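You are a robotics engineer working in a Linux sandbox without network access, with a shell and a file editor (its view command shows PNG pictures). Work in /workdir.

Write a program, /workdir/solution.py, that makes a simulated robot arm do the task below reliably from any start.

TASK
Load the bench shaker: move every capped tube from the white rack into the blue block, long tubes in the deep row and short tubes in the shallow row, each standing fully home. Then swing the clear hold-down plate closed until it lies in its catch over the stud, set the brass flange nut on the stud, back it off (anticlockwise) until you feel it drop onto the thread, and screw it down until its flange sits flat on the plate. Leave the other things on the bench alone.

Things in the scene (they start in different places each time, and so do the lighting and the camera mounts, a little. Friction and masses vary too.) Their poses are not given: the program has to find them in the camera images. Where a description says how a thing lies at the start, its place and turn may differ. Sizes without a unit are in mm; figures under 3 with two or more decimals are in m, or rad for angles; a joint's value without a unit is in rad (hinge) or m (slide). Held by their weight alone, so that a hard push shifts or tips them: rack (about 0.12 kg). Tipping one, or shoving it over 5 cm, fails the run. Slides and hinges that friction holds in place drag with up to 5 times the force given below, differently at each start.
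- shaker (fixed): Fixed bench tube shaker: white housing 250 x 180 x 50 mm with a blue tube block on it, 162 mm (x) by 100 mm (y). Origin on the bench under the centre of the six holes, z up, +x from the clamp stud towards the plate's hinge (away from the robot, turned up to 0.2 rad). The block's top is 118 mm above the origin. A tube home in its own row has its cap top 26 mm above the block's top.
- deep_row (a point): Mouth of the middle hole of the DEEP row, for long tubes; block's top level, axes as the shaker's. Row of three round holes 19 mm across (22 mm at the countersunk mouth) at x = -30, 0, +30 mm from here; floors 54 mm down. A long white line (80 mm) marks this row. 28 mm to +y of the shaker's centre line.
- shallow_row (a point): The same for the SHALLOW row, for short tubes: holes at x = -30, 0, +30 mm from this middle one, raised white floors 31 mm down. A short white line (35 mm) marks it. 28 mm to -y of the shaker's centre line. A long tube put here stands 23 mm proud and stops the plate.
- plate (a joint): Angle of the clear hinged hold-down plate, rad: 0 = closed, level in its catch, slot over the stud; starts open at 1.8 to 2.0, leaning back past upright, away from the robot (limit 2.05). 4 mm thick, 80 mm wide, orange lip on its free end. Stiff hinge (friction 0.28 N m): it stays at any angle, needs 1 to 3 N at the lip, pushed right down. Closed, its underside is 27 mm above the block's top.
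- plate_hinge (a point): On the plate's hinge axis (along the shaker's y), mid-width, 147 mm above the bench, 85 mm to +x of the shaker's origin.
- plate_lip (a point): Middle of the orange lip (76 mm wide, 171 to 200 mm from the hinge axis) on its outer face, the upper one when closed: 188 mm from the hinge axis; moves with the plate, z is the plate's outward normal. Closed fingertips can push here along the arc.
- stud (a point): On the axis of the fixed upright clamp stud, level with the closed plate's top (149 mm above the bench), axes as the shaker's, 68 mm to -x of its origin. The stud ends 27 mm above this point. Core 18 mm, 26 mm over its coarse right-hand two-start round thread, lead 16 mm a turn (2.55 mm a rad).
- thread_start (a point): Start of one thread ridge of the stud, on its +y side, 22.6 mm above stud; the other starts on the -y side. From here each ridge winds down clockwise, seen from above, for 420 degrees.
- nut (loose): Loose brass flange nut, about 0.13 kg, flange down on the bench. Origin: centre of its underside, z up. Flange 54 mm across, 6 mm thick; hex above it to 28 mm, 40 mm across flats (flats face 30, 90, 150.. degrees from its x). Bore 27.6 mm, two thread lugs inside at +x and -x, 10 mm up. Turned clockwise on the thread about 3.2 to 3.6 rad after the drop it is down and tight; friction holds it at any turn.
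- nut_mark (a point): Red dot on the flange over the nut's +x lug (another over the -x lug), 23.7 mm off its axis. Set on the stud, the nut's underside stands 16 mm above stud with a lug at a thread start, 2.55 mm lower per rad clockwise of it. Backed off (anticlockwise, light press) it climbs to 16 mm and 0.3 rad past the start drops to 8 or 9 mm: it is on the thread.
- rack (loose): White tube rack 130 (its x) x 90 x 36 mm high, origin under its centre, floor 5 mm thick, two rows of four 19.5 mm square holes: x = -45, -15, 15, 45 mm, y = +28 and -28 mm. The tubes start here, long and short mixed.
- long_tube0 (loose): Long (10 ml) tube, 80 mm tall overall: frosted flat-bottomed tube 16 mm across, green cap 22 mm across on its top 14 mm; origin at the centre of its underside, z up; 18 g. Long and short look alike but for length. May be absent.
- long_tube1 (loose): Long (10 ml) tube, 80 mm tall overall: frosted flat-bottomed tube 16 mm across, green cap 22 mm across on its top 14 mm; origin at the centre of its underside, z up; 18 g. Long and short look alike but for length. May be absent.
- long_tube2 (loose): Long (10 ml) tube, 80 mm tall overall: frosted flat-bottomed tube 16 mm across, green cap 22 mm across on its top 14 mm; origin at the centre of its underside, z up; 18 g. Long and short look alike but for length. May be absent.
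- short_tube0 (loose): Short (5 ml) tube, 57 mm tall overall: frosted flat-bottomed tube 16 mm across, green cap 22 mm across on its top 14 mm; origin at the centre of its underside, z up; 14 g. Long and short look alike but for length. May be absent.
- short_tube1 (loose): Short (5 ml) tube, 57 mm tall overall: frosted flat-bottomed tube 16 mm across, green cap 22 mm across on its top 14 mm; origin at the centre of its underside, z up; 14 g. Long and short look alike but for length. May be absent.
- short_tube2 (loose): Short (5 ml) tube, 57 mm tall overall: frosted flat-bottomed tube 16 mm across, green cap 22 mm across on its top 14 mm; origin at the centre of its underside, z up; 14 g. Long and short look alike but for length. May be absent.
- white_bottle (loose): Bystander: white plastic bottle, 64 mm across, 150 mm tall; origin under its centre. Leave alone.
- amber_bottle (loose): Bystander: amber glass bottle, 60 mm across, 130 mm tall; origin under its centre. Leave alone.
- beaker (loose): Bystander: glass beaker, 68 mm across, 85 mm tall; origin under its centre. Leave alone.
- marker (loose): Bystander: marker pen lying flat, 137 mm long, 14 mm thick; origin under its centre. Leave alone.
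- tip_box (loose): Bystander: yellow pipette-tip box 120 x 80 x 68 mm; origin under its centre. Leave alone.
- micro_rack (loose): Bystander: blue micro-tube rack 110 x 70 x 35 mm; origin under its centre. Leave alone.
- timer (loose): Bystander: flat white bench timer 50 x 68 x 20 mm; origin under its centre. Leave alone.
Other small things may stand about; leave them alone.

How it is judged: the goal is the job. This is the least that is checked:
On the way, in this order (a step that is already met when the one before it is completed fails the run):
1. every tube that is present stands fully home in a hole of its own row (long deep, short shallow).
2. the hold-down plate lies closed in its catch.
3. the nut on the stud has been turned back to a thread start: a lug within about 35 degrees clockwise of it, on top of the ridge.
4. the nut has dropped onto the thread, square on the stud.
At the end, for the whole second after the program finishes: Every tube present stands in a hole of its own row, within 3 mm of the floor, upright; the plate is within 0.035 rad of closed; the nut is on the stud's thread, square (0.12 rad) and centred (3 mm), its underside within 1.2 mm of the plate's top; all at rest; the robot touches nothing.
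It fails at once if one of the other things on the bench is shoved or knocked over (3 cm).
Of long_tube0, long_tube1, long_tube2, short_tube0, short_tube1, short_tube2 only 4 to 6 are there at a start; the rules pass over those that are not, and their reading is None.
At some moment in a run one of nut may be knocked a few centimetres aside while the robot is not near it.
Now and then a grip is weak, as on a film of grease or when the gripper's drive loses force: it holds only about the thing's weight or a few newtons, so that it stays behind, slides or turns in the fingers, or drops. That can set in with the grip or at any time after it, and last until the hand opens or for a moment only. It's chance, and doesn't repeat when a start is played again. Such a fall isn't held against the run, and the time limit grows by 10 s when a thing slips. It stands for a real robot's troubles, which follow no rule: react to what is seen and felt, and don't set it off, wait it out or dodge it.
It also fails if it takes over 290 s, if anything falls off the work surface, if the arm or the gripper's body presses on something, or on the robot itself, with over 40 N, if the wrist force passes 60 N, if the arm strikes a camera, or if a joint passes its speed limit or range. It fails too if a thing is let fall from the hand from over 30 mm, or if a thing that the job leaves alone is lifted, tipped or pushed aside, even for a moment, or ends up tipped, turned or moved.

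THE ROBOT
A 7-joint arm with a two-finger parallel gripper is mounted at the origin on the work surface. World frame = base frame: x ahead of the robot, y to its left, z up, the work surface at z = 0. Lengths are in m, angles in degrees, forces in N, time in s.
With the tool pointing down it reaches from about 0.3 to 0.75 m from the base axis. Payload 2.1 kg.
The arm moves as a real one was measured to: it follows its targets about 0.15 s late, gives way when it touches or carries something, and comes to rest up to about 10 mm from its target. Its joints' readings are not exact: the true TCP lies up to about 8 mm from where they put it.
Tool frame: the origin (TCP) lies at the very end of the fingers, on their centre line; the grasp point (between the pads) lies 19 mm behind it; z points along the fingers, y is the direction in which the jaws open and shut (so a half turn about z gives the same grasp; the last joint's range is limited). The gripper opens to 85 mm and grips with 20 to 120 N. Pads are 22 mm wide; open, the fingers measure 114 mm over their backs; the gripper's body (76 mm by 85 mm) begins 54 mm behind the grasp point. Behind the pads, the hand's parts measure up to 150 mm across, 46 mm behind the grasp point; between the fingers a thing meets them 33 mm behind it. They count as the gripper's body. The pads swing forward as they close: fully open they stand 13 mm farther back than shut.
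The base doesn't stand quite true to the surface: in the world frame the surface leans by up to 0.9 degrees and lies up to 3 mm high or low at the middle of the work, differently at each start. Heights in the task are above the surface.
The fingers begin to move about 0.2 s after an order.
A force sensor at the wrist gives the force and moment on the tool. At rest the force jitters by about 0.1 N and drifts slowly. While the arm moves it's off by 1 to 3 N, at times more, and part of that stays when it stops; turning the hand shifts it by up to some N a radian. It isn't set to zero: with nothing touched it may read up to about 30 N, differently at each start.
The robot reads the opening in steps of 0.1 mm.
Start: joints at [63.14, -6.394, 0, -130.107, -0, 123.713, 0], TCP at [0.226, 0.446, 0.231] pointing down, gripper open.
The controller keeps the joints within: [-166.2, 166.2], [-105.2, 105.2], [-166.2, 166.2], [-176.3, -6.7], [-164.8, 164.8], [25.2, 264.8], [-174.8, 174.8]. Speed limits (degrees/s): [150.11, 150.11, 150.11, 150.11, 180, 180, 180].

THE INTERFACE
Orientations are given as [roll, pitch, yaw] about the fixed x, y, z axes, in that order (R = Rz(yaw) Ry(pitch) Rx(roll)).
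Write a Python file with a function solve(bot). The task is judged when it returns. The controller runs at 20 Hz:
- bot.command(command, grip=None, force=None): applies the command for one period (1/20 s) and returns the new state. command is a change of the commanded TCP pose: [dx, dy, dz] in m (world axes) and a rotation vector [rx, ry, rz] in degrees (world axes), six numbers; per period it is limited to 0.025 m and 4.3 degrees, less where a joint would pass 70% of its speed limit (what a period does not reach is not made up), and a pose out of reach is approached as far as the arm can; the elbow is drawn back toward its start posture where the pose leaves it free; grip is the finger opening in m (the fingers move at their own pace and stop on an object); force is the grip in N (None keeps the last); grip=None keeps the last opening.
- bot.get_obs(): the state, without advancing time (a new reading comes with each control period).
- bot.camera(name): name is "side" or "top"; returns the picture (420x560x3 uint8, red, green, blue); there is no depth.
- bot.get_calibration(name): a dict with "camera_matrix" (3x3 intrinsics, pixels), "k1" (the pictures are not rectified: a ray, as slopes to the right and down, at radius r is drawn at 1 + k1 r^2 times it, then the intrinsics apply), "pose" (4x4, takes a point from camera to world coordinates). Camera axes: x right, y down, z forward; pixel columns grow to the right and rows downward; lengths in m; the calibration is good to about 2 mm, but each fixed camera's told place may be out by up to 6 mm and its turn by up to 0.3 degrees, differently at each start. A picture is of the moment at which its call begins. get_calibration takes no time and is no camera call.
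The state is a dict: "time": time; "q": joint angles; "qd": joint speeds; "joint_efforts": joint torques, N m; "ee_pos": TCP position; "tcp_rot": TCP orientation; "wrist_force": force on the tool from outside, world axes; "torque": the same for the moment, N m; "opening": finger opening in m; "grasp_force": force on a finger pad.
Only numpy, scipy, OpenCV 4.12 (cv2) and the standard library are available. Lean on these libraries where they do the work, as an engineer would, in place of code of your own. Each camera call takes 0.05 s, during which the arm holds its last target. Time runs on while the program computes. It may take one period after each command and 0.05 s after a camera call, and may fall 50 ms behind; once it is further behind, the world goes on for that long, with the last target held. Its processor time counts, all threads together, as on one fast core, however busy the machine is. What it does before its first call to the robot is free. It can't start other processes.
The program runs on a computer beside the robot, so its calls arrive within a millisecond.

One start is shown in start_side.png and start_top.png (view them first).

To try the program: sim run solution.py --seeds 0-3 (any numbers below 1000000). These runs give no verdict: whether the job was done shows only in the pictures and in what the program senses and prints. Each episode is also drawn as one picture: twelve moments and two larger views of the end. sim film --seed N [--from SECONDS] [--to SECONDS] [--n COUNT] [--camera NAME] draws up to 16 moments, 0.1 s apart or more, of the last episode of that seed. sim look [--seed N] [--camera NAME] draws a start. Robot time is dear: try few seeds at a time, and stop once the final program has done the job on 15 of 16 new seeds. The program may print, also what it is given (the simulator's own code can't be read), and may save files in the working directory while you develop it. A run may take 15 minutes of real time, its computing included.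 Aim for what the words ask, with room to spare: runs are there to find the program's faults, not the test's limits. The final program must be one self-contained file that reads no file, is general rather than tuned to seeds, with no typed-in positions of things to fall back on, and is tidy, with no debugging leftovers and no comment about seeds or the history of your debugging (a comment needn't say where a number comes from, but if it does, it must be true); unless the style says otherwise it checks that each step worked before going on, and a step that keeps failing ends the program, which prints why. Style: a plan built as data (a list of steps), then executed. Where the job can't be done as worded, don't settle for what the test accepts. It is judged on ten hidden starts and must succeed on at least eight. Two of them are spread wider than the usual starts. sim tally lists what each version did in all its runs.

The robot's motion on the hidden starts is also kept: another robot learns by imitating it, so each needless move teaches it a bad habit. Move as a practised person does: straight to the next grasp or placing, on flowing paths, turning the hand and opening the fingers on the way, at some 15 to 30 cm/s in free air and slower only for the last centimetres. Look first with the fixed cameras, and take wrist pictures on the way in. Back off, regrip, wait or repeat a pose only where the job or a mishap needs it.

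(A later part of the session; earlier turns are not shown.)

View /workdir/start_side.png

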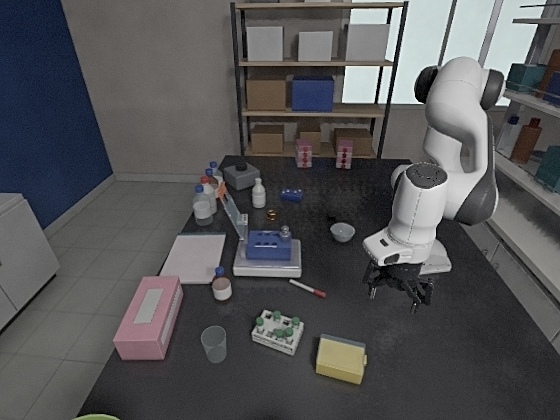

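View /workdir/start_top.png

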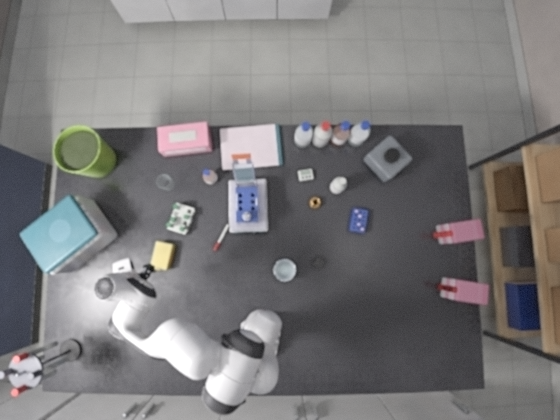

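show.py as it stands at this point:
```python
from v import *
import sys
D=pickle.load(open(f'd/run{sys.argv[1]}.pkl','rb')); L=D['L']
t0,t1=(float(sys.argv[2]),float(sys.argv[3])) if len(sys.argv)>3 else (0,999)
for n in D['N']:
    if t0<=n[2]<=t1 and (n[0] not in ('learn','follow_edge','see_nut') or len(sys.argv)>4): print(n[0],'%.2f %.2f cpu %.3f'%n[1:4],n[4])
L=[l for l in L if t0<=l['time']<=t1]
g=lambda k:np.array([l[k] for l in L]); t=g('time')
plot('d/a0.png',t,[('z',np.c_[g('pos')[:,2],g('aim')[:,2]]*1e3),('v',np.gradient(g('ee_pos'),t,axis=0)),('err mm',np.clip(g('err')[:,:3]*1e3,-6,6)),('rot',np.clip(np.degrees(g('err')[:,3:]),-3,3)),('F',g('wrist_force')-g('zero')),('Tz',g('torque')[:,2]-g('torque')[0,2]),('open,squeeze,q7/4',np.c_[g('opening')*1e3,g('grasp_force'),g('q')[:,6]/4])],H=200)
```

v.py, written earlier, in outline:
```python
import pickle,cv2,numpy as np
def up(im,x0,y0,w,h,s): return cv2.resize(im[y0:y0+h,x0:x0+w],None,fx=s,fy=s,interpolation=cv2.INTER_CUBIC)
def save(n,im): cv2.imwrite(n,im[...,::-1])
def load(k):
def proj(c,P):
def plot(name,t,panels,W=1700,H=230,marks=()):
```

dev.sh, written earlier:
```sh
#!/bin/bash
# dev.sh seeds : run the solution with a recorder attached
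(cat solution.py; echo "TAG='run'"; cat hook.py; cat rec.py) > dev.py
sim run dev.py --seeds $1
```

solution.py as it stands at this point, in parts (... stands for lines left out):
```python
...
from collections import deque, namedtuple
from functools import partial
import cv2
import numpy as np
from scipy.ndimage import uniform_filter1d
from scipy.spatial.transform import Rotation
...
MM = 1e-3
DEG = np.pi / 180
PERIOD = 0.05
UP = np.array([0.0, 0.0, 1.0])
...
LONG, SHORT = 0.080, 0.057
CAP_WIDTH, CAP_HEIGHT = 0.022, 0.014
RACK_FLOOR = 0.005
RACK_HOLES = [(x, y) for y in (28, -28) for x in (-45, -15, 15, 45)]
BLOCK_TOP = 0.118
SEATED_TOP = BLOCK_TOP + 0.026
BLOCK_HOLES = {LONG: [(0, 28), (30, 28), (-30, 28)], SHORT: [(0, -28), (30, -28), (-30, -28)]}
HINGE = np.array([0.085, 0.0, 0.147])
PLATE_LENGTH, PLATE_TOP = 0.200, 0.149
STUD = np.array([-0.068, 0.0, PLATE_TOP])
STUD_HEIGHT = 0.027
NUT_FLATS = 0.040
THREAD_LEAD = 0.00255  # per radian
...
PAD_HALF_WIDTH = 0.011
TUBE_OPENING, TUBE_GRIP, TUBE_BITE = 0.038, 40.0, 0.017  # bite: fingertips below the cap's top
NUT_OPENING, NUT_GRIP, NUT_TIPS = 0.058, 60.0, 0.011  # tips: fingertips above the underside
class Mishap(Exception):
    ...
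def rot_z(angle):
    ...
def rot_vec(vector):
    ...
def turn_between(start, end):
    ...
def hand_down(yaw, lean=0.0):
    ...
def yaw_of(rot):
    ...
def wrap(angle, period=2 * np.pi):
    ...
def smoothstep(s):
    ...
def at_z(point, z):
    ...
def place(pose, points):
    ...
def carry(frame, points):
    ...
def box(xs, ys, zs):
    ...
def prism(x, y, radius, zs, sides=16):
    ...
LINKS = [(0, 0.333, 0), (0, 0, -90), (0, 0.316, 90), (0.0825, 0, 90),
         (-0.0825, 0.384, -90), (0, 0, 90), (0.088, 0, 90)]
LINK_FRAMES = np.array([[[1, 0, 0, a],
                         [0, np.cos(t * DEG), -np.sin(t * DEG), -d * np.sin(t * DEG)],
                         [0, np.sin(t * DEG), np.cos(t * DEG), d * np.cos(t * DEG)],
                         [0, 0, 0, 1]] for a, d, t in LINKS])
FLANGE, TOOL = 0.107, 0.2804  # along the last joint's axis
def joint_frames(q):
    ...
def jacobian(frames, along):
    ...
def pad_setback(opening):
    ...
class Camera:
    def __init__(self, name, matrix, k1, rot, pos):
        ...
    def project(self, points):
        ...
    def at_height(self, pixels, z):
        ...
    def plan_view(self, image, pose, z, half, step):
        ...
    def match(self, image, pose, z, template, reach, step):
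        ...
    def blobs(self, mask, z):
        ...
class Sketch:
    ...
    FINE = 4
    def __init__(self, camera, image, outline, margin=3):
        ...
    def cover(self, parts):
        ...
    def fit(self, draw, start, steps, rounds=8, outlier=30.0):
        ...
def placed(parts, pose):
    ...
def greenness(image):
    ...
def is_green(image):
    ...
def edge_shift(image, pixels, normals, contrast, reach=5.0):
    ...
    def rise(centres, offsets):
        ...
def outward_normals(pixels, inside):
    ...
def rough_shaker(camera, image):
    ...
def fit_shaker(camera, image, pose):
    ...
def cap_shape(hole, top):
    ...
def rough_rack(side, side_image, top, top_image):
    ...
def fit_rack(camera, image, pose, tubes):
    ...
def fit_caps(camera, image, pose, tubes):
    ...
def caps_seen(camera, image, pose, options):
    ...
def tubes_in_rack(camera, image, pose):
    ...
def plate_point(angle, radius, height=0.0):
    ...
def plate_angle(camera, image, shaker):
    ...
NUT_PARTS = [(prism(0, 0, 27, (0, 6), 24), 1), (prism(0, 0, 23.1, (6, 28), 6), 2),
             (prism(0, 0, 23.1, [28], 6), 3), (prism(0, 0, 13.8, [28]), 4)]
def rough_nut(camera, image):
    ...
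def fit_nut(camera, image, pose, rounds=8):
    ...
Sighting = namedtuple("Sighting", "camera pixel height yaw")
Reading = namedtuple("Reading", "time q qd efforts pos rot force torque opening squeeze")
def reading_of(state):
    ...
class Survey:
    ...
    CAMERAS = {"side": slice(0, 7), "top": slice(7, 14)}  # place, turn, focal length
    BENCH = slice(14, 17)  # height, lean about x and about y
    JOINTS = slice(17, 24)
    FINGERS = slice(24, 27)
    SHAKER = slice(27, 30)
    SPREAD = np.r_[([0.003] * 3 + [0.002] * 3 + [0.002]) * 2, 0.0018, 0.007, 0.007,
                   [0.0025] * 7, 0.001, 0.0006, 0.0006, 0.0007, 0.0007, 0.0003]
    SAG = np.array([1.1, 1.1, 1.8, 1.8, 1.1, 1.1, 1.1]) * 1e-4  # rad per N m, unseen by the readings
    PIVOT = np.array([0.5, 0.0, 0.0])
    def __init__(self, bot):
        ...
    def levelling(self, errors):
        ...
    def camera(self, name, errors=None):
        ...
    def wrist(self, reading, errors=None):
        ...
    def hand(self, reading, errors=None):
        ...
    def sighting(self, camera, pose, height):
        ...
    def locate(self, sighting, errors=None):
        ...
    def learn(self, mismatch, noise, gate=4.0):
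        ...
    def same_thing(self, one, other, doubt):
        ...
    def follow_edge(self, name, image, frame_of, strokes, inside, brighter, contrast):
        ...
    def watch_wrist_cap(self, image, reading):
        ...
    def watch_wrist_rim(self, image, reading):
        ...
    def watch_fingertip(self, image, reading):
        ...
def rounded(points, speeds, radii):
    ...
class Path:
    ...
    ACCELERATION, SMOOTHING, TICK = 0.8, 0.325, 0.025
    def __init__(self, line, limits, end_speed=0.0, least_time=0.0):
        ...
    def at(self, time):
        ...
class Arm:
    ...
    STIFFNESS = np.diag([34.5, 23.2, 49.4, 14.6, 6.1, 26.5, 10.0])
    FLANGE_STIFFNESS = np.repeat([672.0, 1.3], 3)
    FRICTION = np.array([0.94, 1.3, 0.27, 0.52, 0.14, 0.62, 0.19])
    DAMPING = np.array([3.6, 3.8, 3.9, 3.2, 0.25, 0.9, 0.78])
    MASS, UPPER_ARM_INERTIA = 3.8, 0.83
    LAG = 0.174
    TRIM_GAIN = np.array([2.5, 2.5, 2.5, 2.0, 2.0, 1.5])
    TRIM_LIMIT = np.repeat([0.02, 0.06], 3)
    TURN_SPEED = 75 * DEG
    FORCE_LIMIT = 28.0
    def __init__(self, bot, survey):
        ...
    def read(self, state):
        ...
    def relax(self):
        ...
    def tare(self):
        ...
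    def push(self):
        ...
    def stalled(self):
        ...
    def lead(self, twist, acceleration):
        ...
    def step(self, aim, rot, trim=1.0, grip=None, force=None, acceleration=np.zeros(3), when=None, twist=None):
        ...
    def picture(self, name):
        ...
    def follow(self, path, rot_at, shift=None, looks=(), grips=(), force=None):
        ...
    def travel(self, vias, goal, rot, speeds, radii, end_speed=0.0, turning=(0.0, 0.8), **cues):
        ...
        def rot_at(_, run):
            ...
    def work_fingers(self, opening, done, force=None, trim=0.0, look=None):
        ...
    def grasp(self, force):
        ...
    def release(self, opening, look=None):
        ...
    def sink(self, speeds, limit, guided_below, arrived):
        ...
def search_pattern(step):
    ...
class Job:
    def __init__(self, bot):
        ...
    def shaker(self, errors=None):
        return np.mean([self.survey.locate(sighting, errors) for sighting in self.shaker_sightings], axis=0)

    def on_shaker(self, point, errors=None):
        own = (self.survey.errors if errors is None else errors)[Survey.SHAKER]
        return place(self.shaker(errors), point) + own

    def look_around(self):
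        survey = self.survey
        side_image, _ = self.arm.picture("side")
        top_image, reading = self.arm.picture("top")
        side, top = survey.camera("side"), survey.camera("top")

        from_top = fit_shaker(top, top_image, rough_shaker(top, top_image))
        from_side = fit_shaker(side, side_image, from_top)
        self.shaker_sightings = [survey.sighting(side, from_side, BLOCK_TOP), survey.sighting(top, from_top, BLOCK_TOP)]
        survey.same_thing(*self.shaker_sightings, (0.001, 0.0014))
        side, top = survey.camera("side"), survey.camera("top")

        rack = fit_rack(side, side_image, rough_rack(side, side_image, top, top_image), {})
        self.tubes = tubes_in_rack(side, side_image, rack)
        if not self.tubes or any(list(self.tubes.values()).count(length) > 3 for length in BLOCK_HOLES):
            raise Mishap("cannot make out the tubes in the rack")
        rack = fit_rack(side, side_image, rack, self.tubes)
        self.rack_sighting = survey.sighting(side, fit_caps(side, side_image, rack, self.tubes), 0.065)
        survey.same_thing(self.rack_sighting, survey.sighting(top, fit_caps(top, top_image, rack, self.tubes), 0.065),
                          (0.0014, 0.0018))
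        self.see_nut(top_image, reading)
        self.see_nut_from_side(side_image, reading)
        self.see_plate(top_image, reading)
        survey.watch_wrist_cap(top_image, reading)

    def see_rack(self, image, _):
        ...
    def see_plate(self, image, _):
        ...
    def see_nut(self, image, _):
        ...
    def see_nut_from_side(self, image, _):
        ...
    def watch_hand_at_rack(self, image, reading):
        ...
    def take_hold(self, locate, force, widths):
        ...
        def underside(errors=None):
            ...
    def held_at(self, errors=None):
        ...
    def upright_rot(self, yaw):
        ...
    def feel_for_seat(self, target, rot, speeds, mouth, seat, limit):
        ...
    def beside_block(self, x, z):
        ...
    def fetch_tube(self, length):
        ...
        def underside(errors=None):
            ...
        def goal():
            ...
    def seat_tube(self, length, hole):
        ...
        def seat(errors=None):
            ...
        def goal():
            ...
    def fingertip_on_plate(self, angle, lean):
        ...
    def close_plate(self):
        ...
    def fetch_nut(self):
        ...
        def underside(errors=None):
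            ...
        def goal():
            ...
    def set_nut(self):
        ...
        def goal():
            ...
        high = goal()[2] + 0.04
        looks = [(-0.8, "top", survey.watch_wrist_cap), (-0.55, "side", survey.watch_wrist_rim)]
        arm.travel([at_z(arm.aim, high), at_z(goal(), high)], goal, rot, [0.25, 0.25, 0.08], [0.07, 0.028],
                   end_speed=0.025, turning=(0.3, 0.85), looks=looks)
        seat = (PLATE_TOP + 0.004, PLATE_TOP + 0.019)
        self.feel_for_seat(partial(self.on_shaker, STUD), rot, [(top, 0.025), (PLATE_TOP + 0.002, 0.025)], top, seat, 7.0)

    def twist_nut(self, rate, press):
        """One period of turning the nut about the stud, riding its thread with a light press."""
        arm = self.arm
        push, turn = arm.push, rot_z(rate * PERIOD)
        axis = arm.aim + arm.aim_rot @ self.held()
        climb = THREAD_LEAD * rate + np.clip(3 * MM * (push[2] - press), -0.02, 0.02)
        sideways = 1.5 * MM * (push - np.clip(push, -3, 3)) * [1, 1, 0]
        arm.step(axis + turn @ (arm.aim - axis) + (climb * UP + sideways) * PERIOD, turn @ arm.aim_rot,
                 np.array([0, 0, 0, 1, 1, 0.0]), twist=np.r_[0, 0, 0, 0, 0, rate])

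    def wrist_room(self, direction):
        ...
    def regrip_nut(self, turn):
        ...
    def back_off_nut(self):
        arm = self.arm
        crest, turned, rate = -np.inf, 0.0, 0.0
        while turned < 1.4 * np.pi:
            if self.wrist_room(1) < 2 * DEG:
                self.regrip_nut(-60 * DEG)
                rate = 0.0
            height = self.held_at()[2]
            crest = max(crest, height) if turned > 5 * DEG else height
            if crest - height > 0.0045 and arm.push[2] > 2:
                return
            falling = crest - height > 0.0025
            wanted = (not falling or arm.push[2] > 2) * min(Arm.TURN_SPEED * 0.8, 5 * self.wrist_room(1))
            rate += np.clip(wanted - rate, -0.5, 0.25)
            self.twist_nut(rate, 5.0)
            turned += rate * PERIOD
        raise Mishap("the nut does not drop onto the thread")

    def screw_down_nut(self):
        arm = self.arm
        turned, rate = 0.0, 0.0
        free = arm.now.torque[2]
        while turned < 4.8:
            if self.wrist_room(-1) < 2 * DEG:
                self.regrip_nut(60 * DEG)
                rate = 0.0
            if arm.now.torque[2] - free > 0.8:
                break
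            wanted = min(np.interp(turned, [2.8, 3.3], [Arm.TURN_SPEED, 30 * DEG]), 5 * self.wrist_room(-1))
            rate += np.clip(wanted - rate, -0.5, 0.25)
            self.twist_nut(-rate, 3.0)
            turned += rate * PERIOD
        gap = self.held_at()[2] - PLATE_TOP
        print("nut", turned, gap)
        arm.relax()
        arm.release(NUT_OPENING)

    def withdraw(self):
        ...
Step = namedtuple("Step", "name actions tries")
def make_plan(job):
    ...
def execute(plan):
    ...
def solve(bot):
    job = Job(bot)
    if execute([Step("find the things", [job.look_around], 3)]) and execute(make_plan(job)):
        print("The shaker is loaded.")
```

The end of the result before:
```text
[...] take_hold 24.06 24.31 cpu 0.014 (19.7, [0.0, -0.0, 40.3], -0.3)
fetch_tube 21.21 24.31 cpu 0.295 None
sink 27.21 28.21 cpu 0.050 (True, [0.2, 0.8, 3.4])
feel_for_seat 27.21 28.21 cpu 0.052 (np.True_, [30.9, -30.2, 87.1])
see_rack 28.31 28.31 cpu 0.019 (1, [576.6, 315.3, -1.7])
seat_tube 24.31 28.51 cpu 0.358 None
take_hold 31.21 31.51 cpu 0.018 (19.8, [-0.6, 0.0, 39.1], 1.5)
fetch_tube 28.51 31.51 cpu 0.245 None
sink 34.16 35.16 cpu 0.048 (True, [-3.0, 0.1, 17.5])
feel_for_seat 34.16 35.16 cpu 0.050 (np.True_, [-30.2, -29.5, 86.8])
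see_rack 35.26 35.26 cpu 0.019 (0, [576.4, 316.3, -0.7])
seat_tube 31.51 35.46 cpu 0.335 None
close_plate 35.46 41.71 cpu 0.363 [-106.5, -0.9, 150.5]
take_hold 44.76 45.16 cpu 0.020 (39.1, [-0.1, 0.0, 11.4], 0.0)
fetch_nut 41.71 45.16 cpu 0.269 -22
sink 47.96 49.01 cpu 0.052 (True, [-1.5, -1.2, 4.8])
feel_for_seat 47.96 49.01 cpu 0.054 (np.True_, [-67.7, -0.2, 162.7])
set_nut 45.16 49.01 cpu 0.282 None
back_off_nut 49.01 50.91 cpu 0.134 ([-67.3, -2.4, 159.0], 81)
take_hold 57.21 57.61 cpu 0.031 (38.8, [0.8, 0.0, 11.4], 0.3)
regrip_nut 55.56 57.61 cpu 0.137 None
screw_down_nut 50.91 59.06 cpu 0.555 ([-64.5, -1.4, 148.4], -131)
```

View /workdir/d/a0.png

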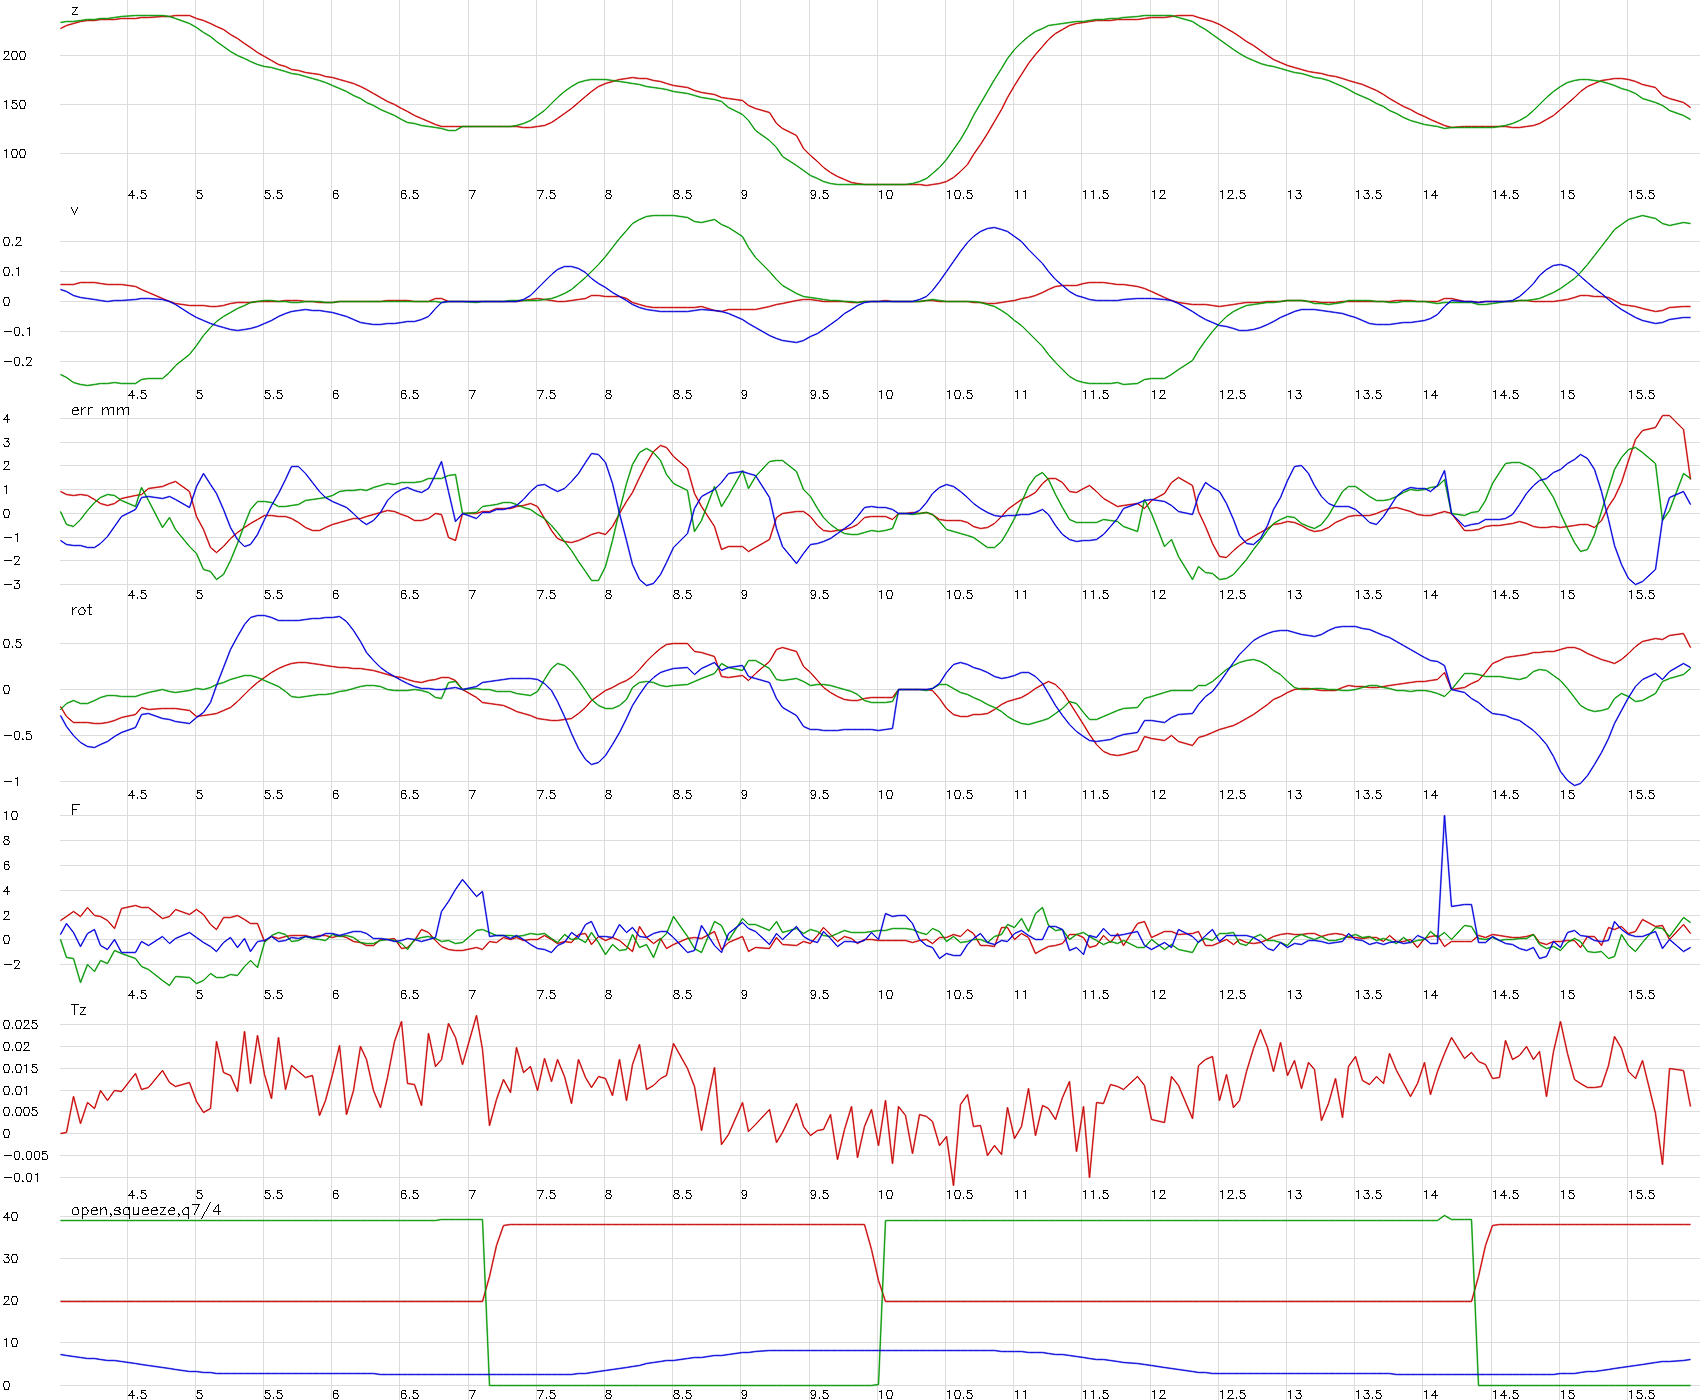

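```bash
cd /workdir; python3 show.py 0 35 46 >/dev/null; cp d/a0.png d/a1.png; python3 show.py 0 47 62 >/dev/null; sim film --seed 0 --from 35.5 --to 42.5 --n 16 --camera side
```

View /workdir/d/a1.png

View /workdir/d/a0.png

View /workdir/pics/film_28_0.png

```text
picture: /workdir/pics/part_1_0.png
```

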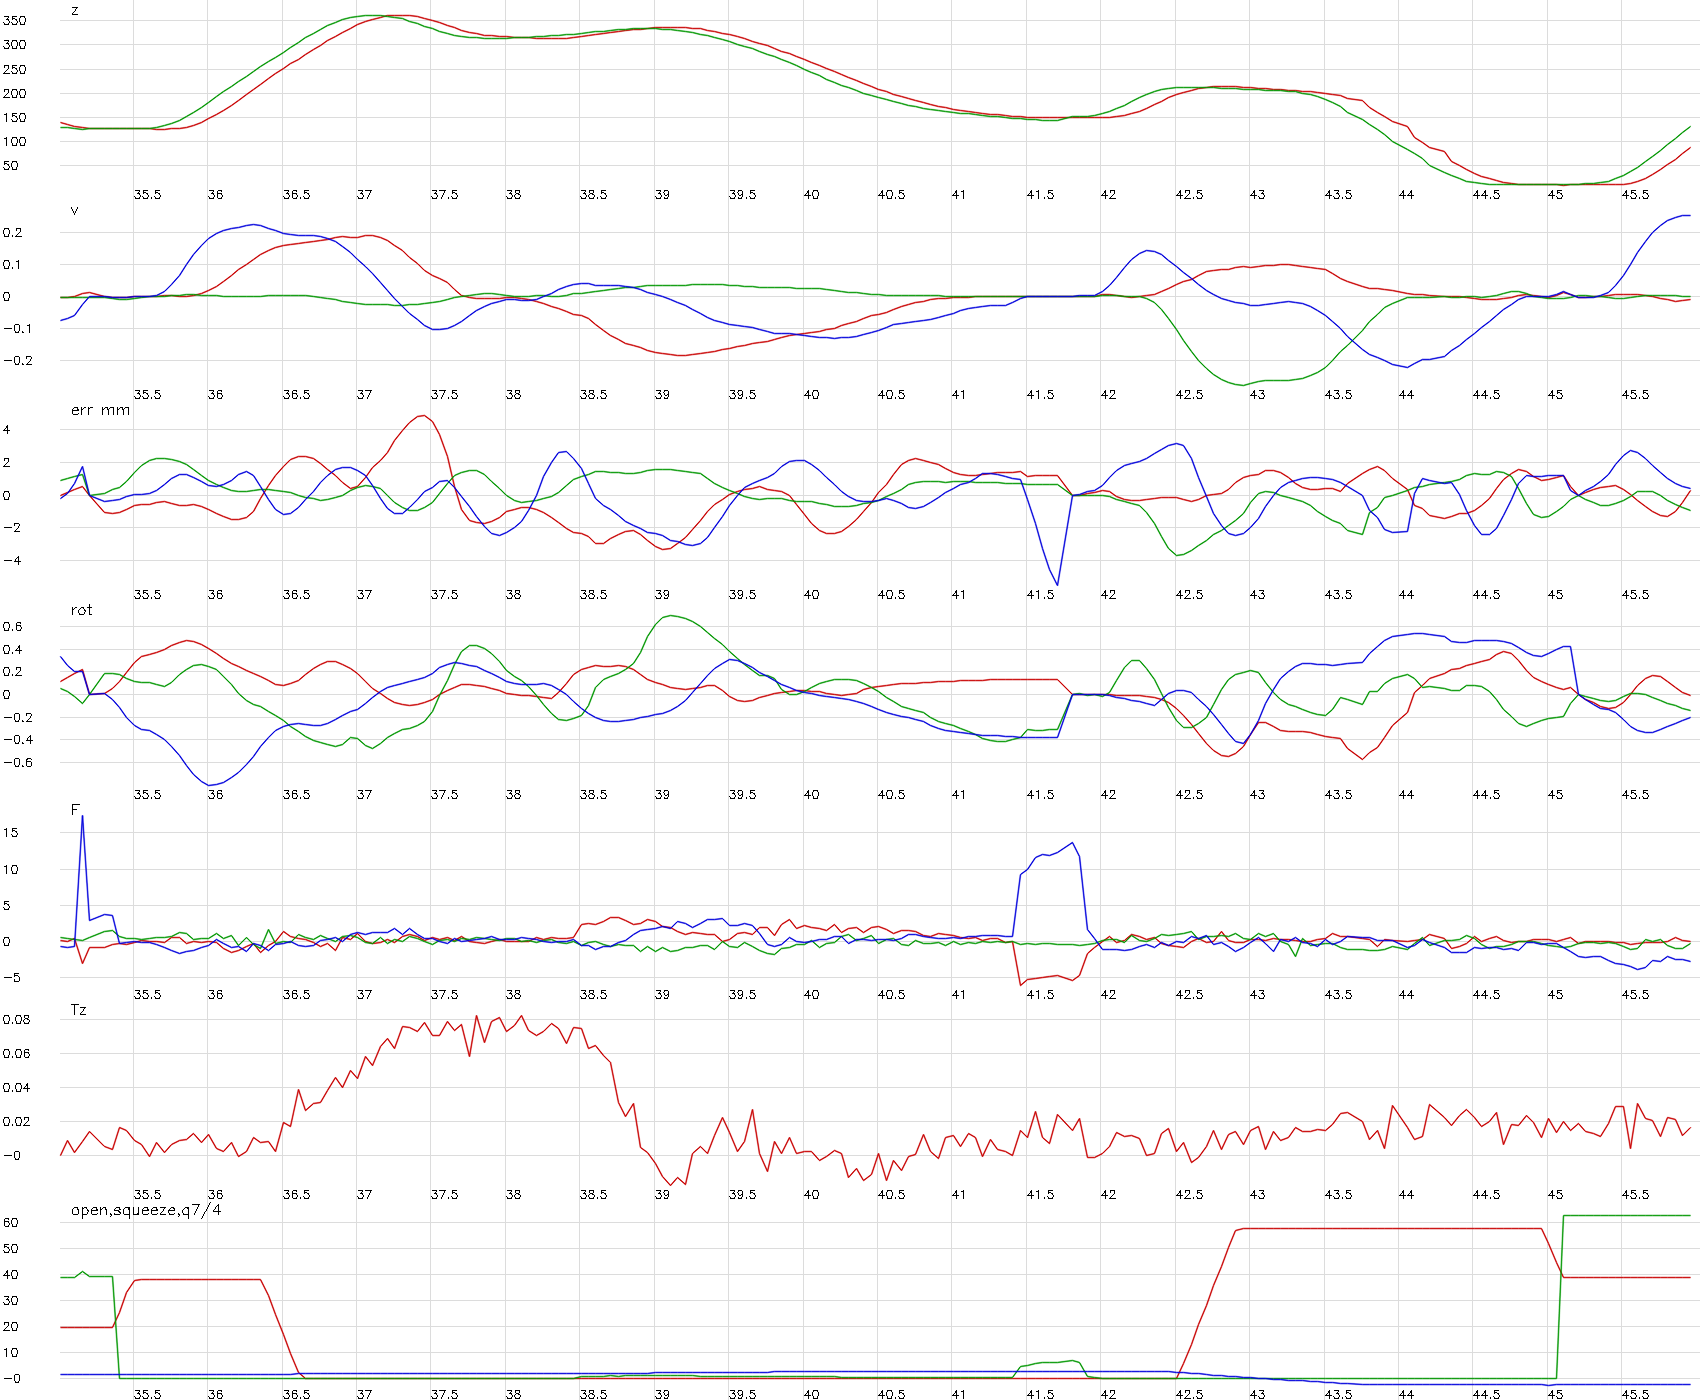

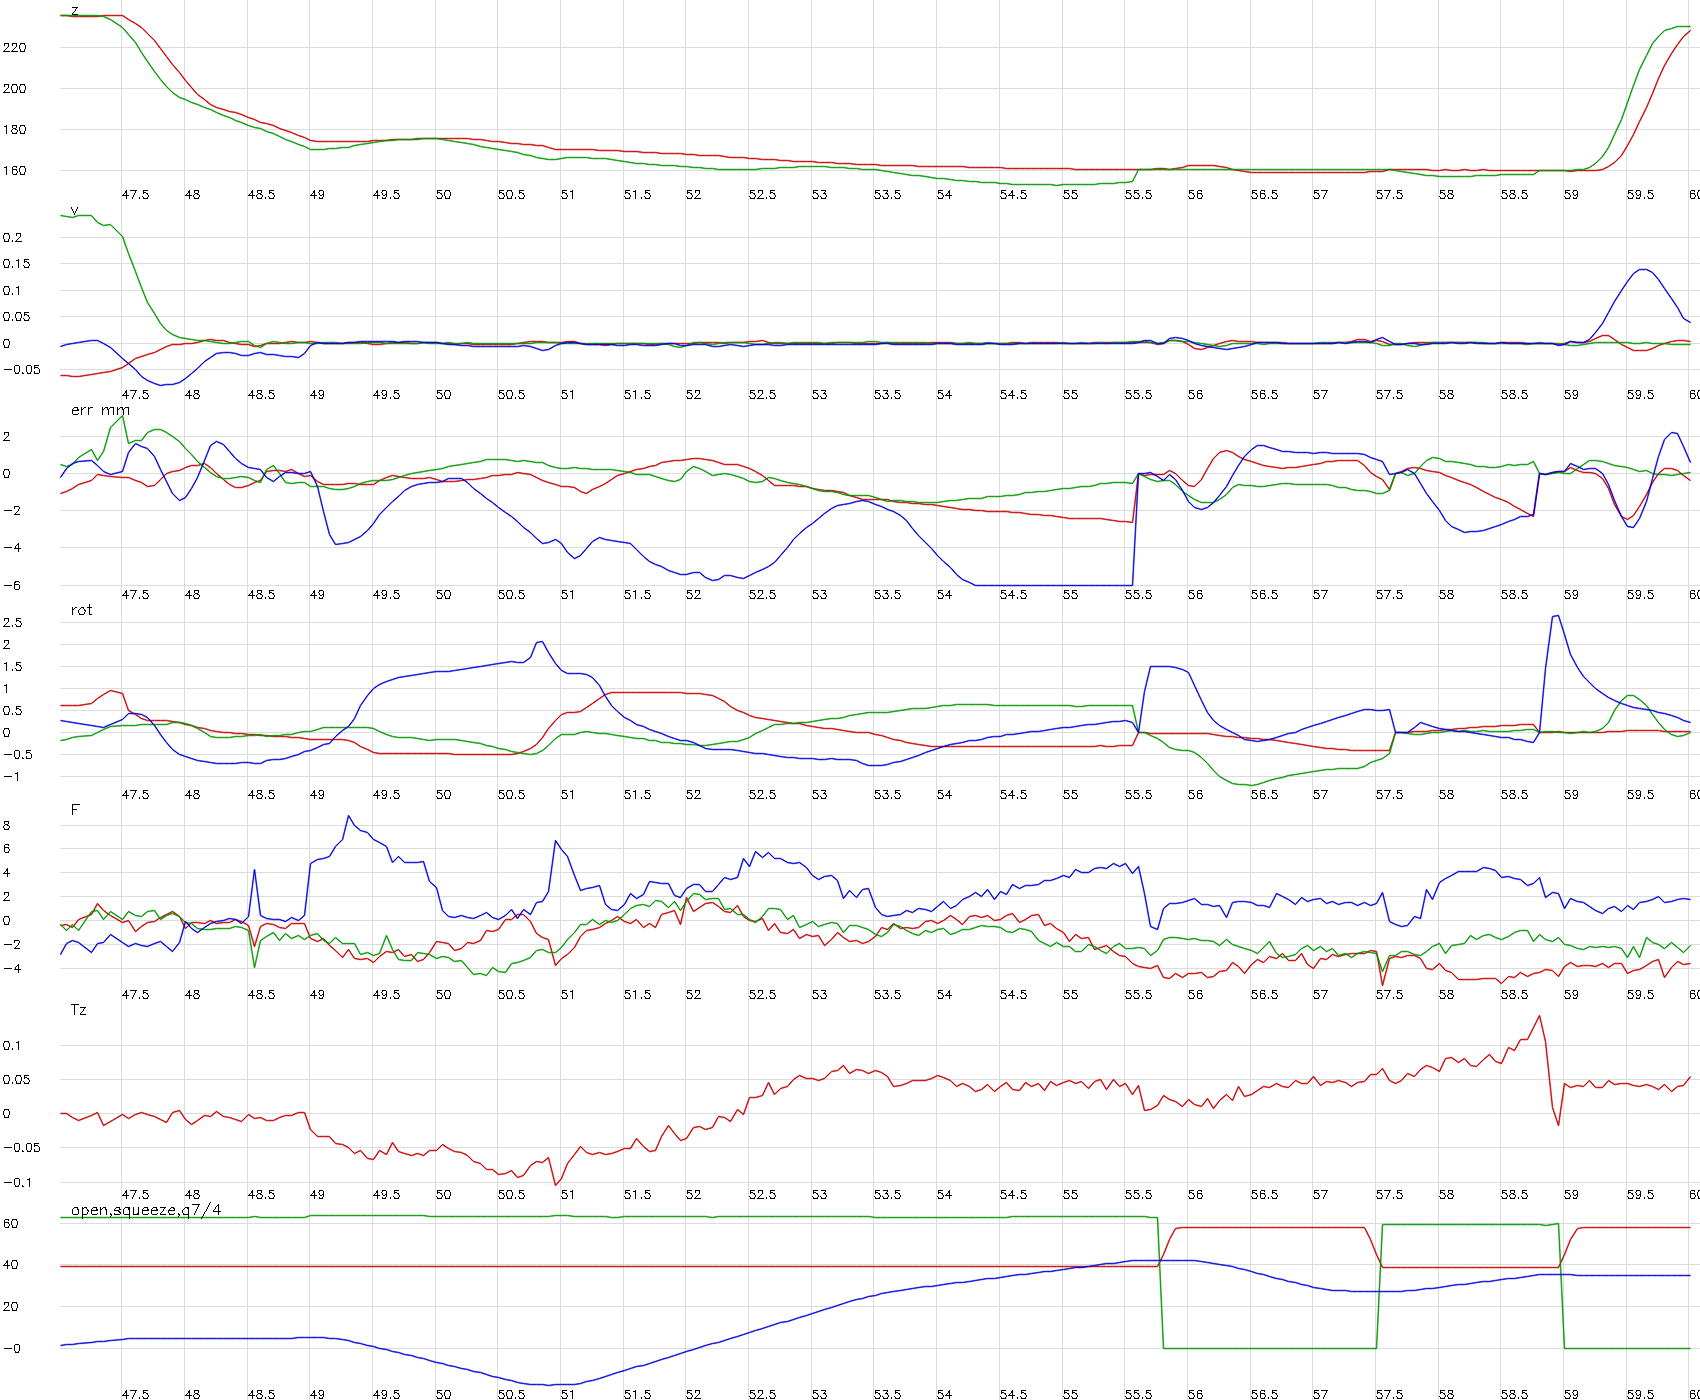

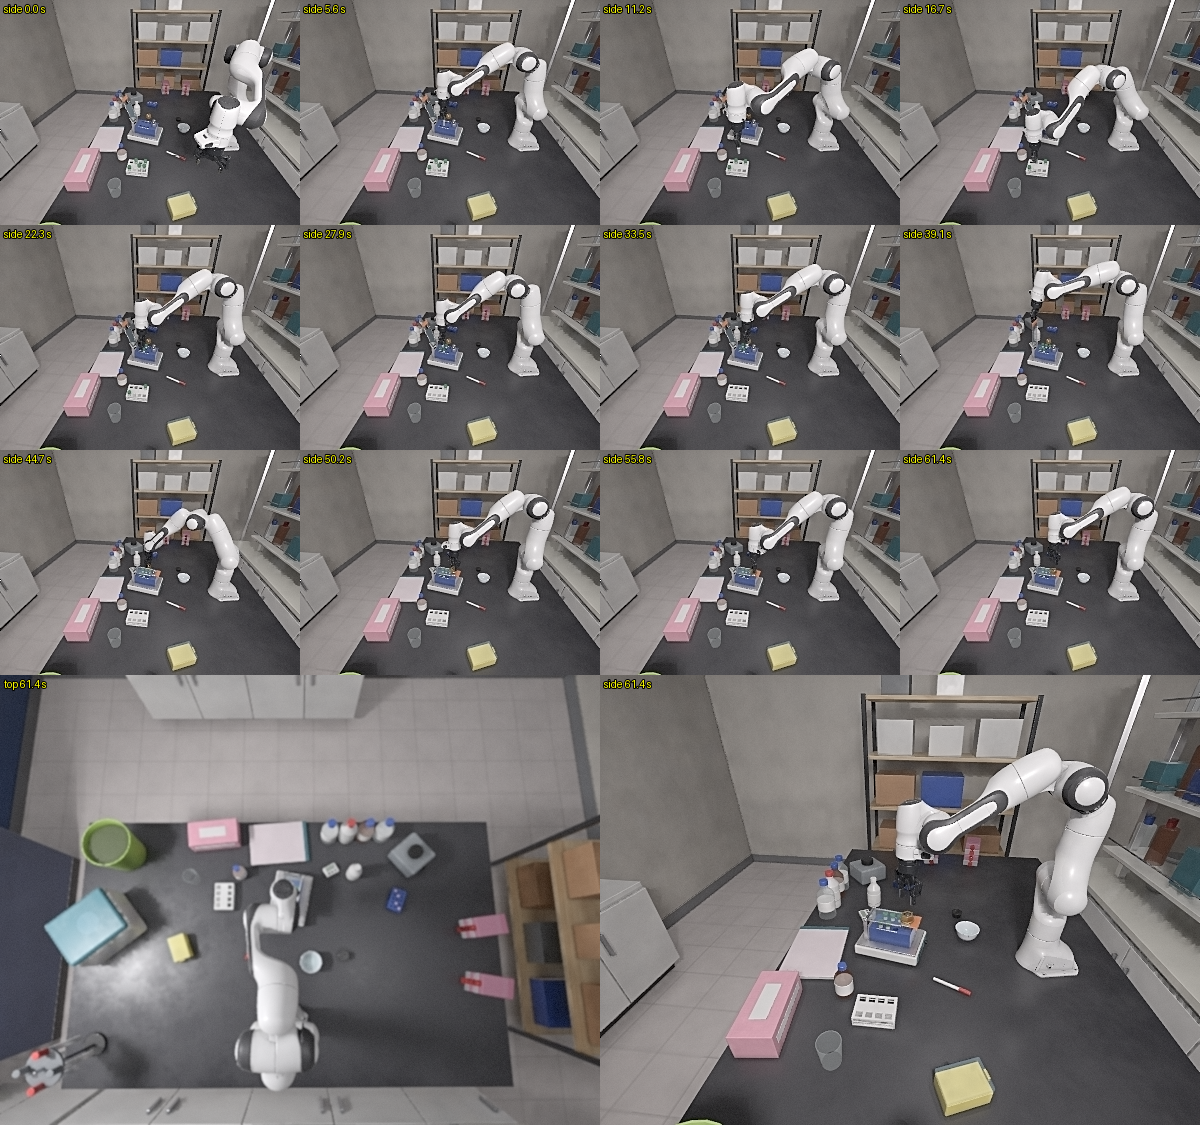

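```bash
cd /workdir; python3 - <<'E'
s=open('solution.py').read()
s=s.replace('''    def twist_nut(self, rate, press):''','''    def twist_nut(self, rate, press, falling=False):''')
s=s.replace('''        sideways = 1.5 * MM''','''        climb = -0.022 if falling else climb
        sideways = 1.5 * MM''').replace("twist=np.r_[0, 0, 0, 0, 0, rate])","twist=np.r_[0, 0, climb * falling, 0, 0, rate])")
s=s.replace('''            falling = crest - height > 0.0025
            wanted = (not falling or arm.push[2] > 2) * min(Arm.TURN_SPEED * 0.8, 5 * self.wrist_room(1))
            rate += np.clip(wanted - rate, -0.5, 0.25)
            self.twist_nut(rate, 5.0)''','''            falling = arm.push[2] < 1.5
            wanted = (not falling) * min(Arm.TURN_SPEED * 0.8, 5 * self.wrist_room(1))
            rate += np.clip(wanted - rate, -0.25, 0.25)
            self.twist_nut(rate, 5.0, falling)''').replace("while turned < 4.8","while turned < 6")
open('solution.py','w').write(s)
E
cat > nutp.py <<'E'
from v import *
import sys
pan=[]
for k in sys.argv[1:]:
    D=pickle.load(open(f'd/run{k}.pkl','rb')); N=D['N']
    t0=[n for n in N if n[0]=='set_nut'][-1][2]-.3
    L=[l for l in D['L'] if l['time']>t0][:-15]; g=lambda k:np.array([l[k] for l in L]); t=g('time')
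    off=[n for n in N if n[0]=='take_hold' and n[2]<t0][-1][4][1][2]
    sy=[n for n in N if n[0]=='look_around'][-1][4][2][2]/1e3
    plot(f'd/n{k}.png',t,[(k+' z, yaw/20',np.c_[np.clip(g('pos')[:,2]*1e3-off-149,-5,20),np.degrees(np.unwrap(g('yaw'))-sy)/20]),('F, Tz*10, open-39',np.c_[g('wrist_force')-g('zero'),10*(g('torque')[:,2]-g('torque')[0,2]),np.clip(g('opening')*1e3-39,-3,8)])],H=260)
    pan.append(cv2.imread(f'd/n{k}.png'))
cv2.imwrite('d/a0.png',np.vstack(pan))
E
./dev.sh 1-3; for k in 1 2 3; do python3 show.py $k | grep -E "hold|seat |plate|nut"|grep -v "^sink"; done; python3 nutp.py 1 2 3
```

View /workdir/d/a0.png

```text
seed 1: ran (65.5 s, 0.05 s of it while the program computed)
  peaks (forces smoothed over 0.04 s; joint_speed as a share of its limit): {'wrist_N': 14.07, 'joint_speed': 0.42}
  printed:
    nut 5.249557200779941 -0.0068359168531761105
    The shaker is loaded.
    saved d/run1.pkl
seed 2: ran (56.11 s, 0.06 s of it while the program computed)
  peaks (forces smoothed over 0.04 s; joint_speed as a share of its limit): {'wrist_N': 9.49, 'joint_speed': 0.4}
  printed:
    move short tube 1: cannot find the way in
    move short tube 1: it slipped out of the fingers
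    move short tube 1: the fingers closed to 2.3 mm
    Giving up: could not move short tube 1.
    saved d/run2.pkl
seed 3: ran (38.85 s, 0.05 s of it while the program computed)
  peaks (forces smoothed over 0.04 s; joint_speed as a share of its limit): {'wrist_N': 12.38, 'joint_speed': 0.32}
  printed:
    move long tube 1: cannot find the way in
    move long tube 1: it slipped out of the fingers
    move long tube 1: the fingers closed to 2.3 mm
    Giving up: could not move long tube 1.
    saved d/run3.pkl
seed 1 drawn, picture: /workdir/pics/film_31_1.png
seed 2 drawn, picture: /workdir/pics/film_31_2.png
seed 3 drawn, picture: /workdir/pics/film_31_3.png
3 run
see_nut_from_side 0.15 0.15 cpu 0.030 None
take_hold 2.15 2.40 cpu 0.013 (19.6, [0.2, 0.0, 63.0], 0.9)
feel_for_seat 5.50 9.70 cpu 0.239 (np.True_, [-0.4, 24.1, 65.5])
take_hold 12.80 13.10 cpu 0.017 (19.7, [-0.3, 0.0, 62.7], 0.3)
feel_for_seat 16.00 17.40 cpu 0.076 (np.True_, [29.5, 25.1, 64.0])
take_hold 20.75 21.00 cpu 0.011 (19.7, [0.0, -0.0, 40.2], -0.0)
feel_for_seat 24.30 27.90 cpu 0.213 (np.True_, [-1.7, -30.8, 87.5])
take_hold 31.50 31.75 cpu 0.011 (19.7, [0.1, 0.0, 39.3], 0.4)
feel_for_seat 35.10 39.00 cpu 0.207 (np.True_, [29.1, -30.1, 86.3])
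close_plate 39.30 45.50 cpu 0.335 [-107.6, -0.9, 149.8]
take_hold 48.55 48.95 cpu 0.022 (39.9, [0.4, -0.0, 11.2], -0.1)
fetch_nut 45.50 48.95 cpu 0.266 23
feel_for_seat 51.90 52.90 cpu 0.048 (np.True_, [-66.2, 0.1, 162.6])
set_nut 48.95 52.90 cpu 0.268 None
back_off_nut 52.90 54.25 cpu 0.087 ([-66.7, 3.9, 154.1], 54)
take_hold 60.50 60.90 cpu 0.020 (38.8, [-0.1, 0.0, 11.6], 1.2)
regrip_nut 58.85 60.90 cpu 0.121 None
screw_down_nut 54.25 63.25 cpu 0.543 ([-70.6, -3.3, 141.5], -179)
see_nut_from_side 0.16 0.16 cpu 0.024 None
take_hold 2.76 3.01 cpu 0.012 (19.8, [-0.2, 0.0, 62.4], 0.4)
feel_for_seat 5.21 9.36 cpu 0.237 (np.True_, [0.9, 25.0, 64.2])
take_hold 11.71 12.01 cpu 0.014 (19.7, [-1.2, -0.0, 63.3], -0.5)
feel_for_seat 14.06 15.61 cpu 0.077 (np.True_, [31.9, 24.0, 64.0])
take_hold 17.91 18.21 cpu 0.015 (19.8, [1.3, 0.0, 62.7], 0.6)
feel_for_seat 20.26 21.61 cpu 0.072 (np.True_, [-28.7, 25.4, 64.0])
take_hold 23.96 24.21 cpu 0.011 (19.8, [-0.4, -0.0, 39.6], -0.6)
see_nut_from_side 0.15 0.15 cpu 0.019 None
take_hold 1.90 2.15 cpu 0.014 (19.7, [-0.7, 0.0, 62.6], 0.1)
Traceback (most recent call last):
  File "/workdir/nutp.py", line 6, in <module>
    t0=[n for n in N if n[0]=='set_nut'][-1][2]-.3
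       ~~~~~~~~~~~~~~~~~~~~~~~~~~~~~~~~~^^^^
IndexError: list index out of range
```

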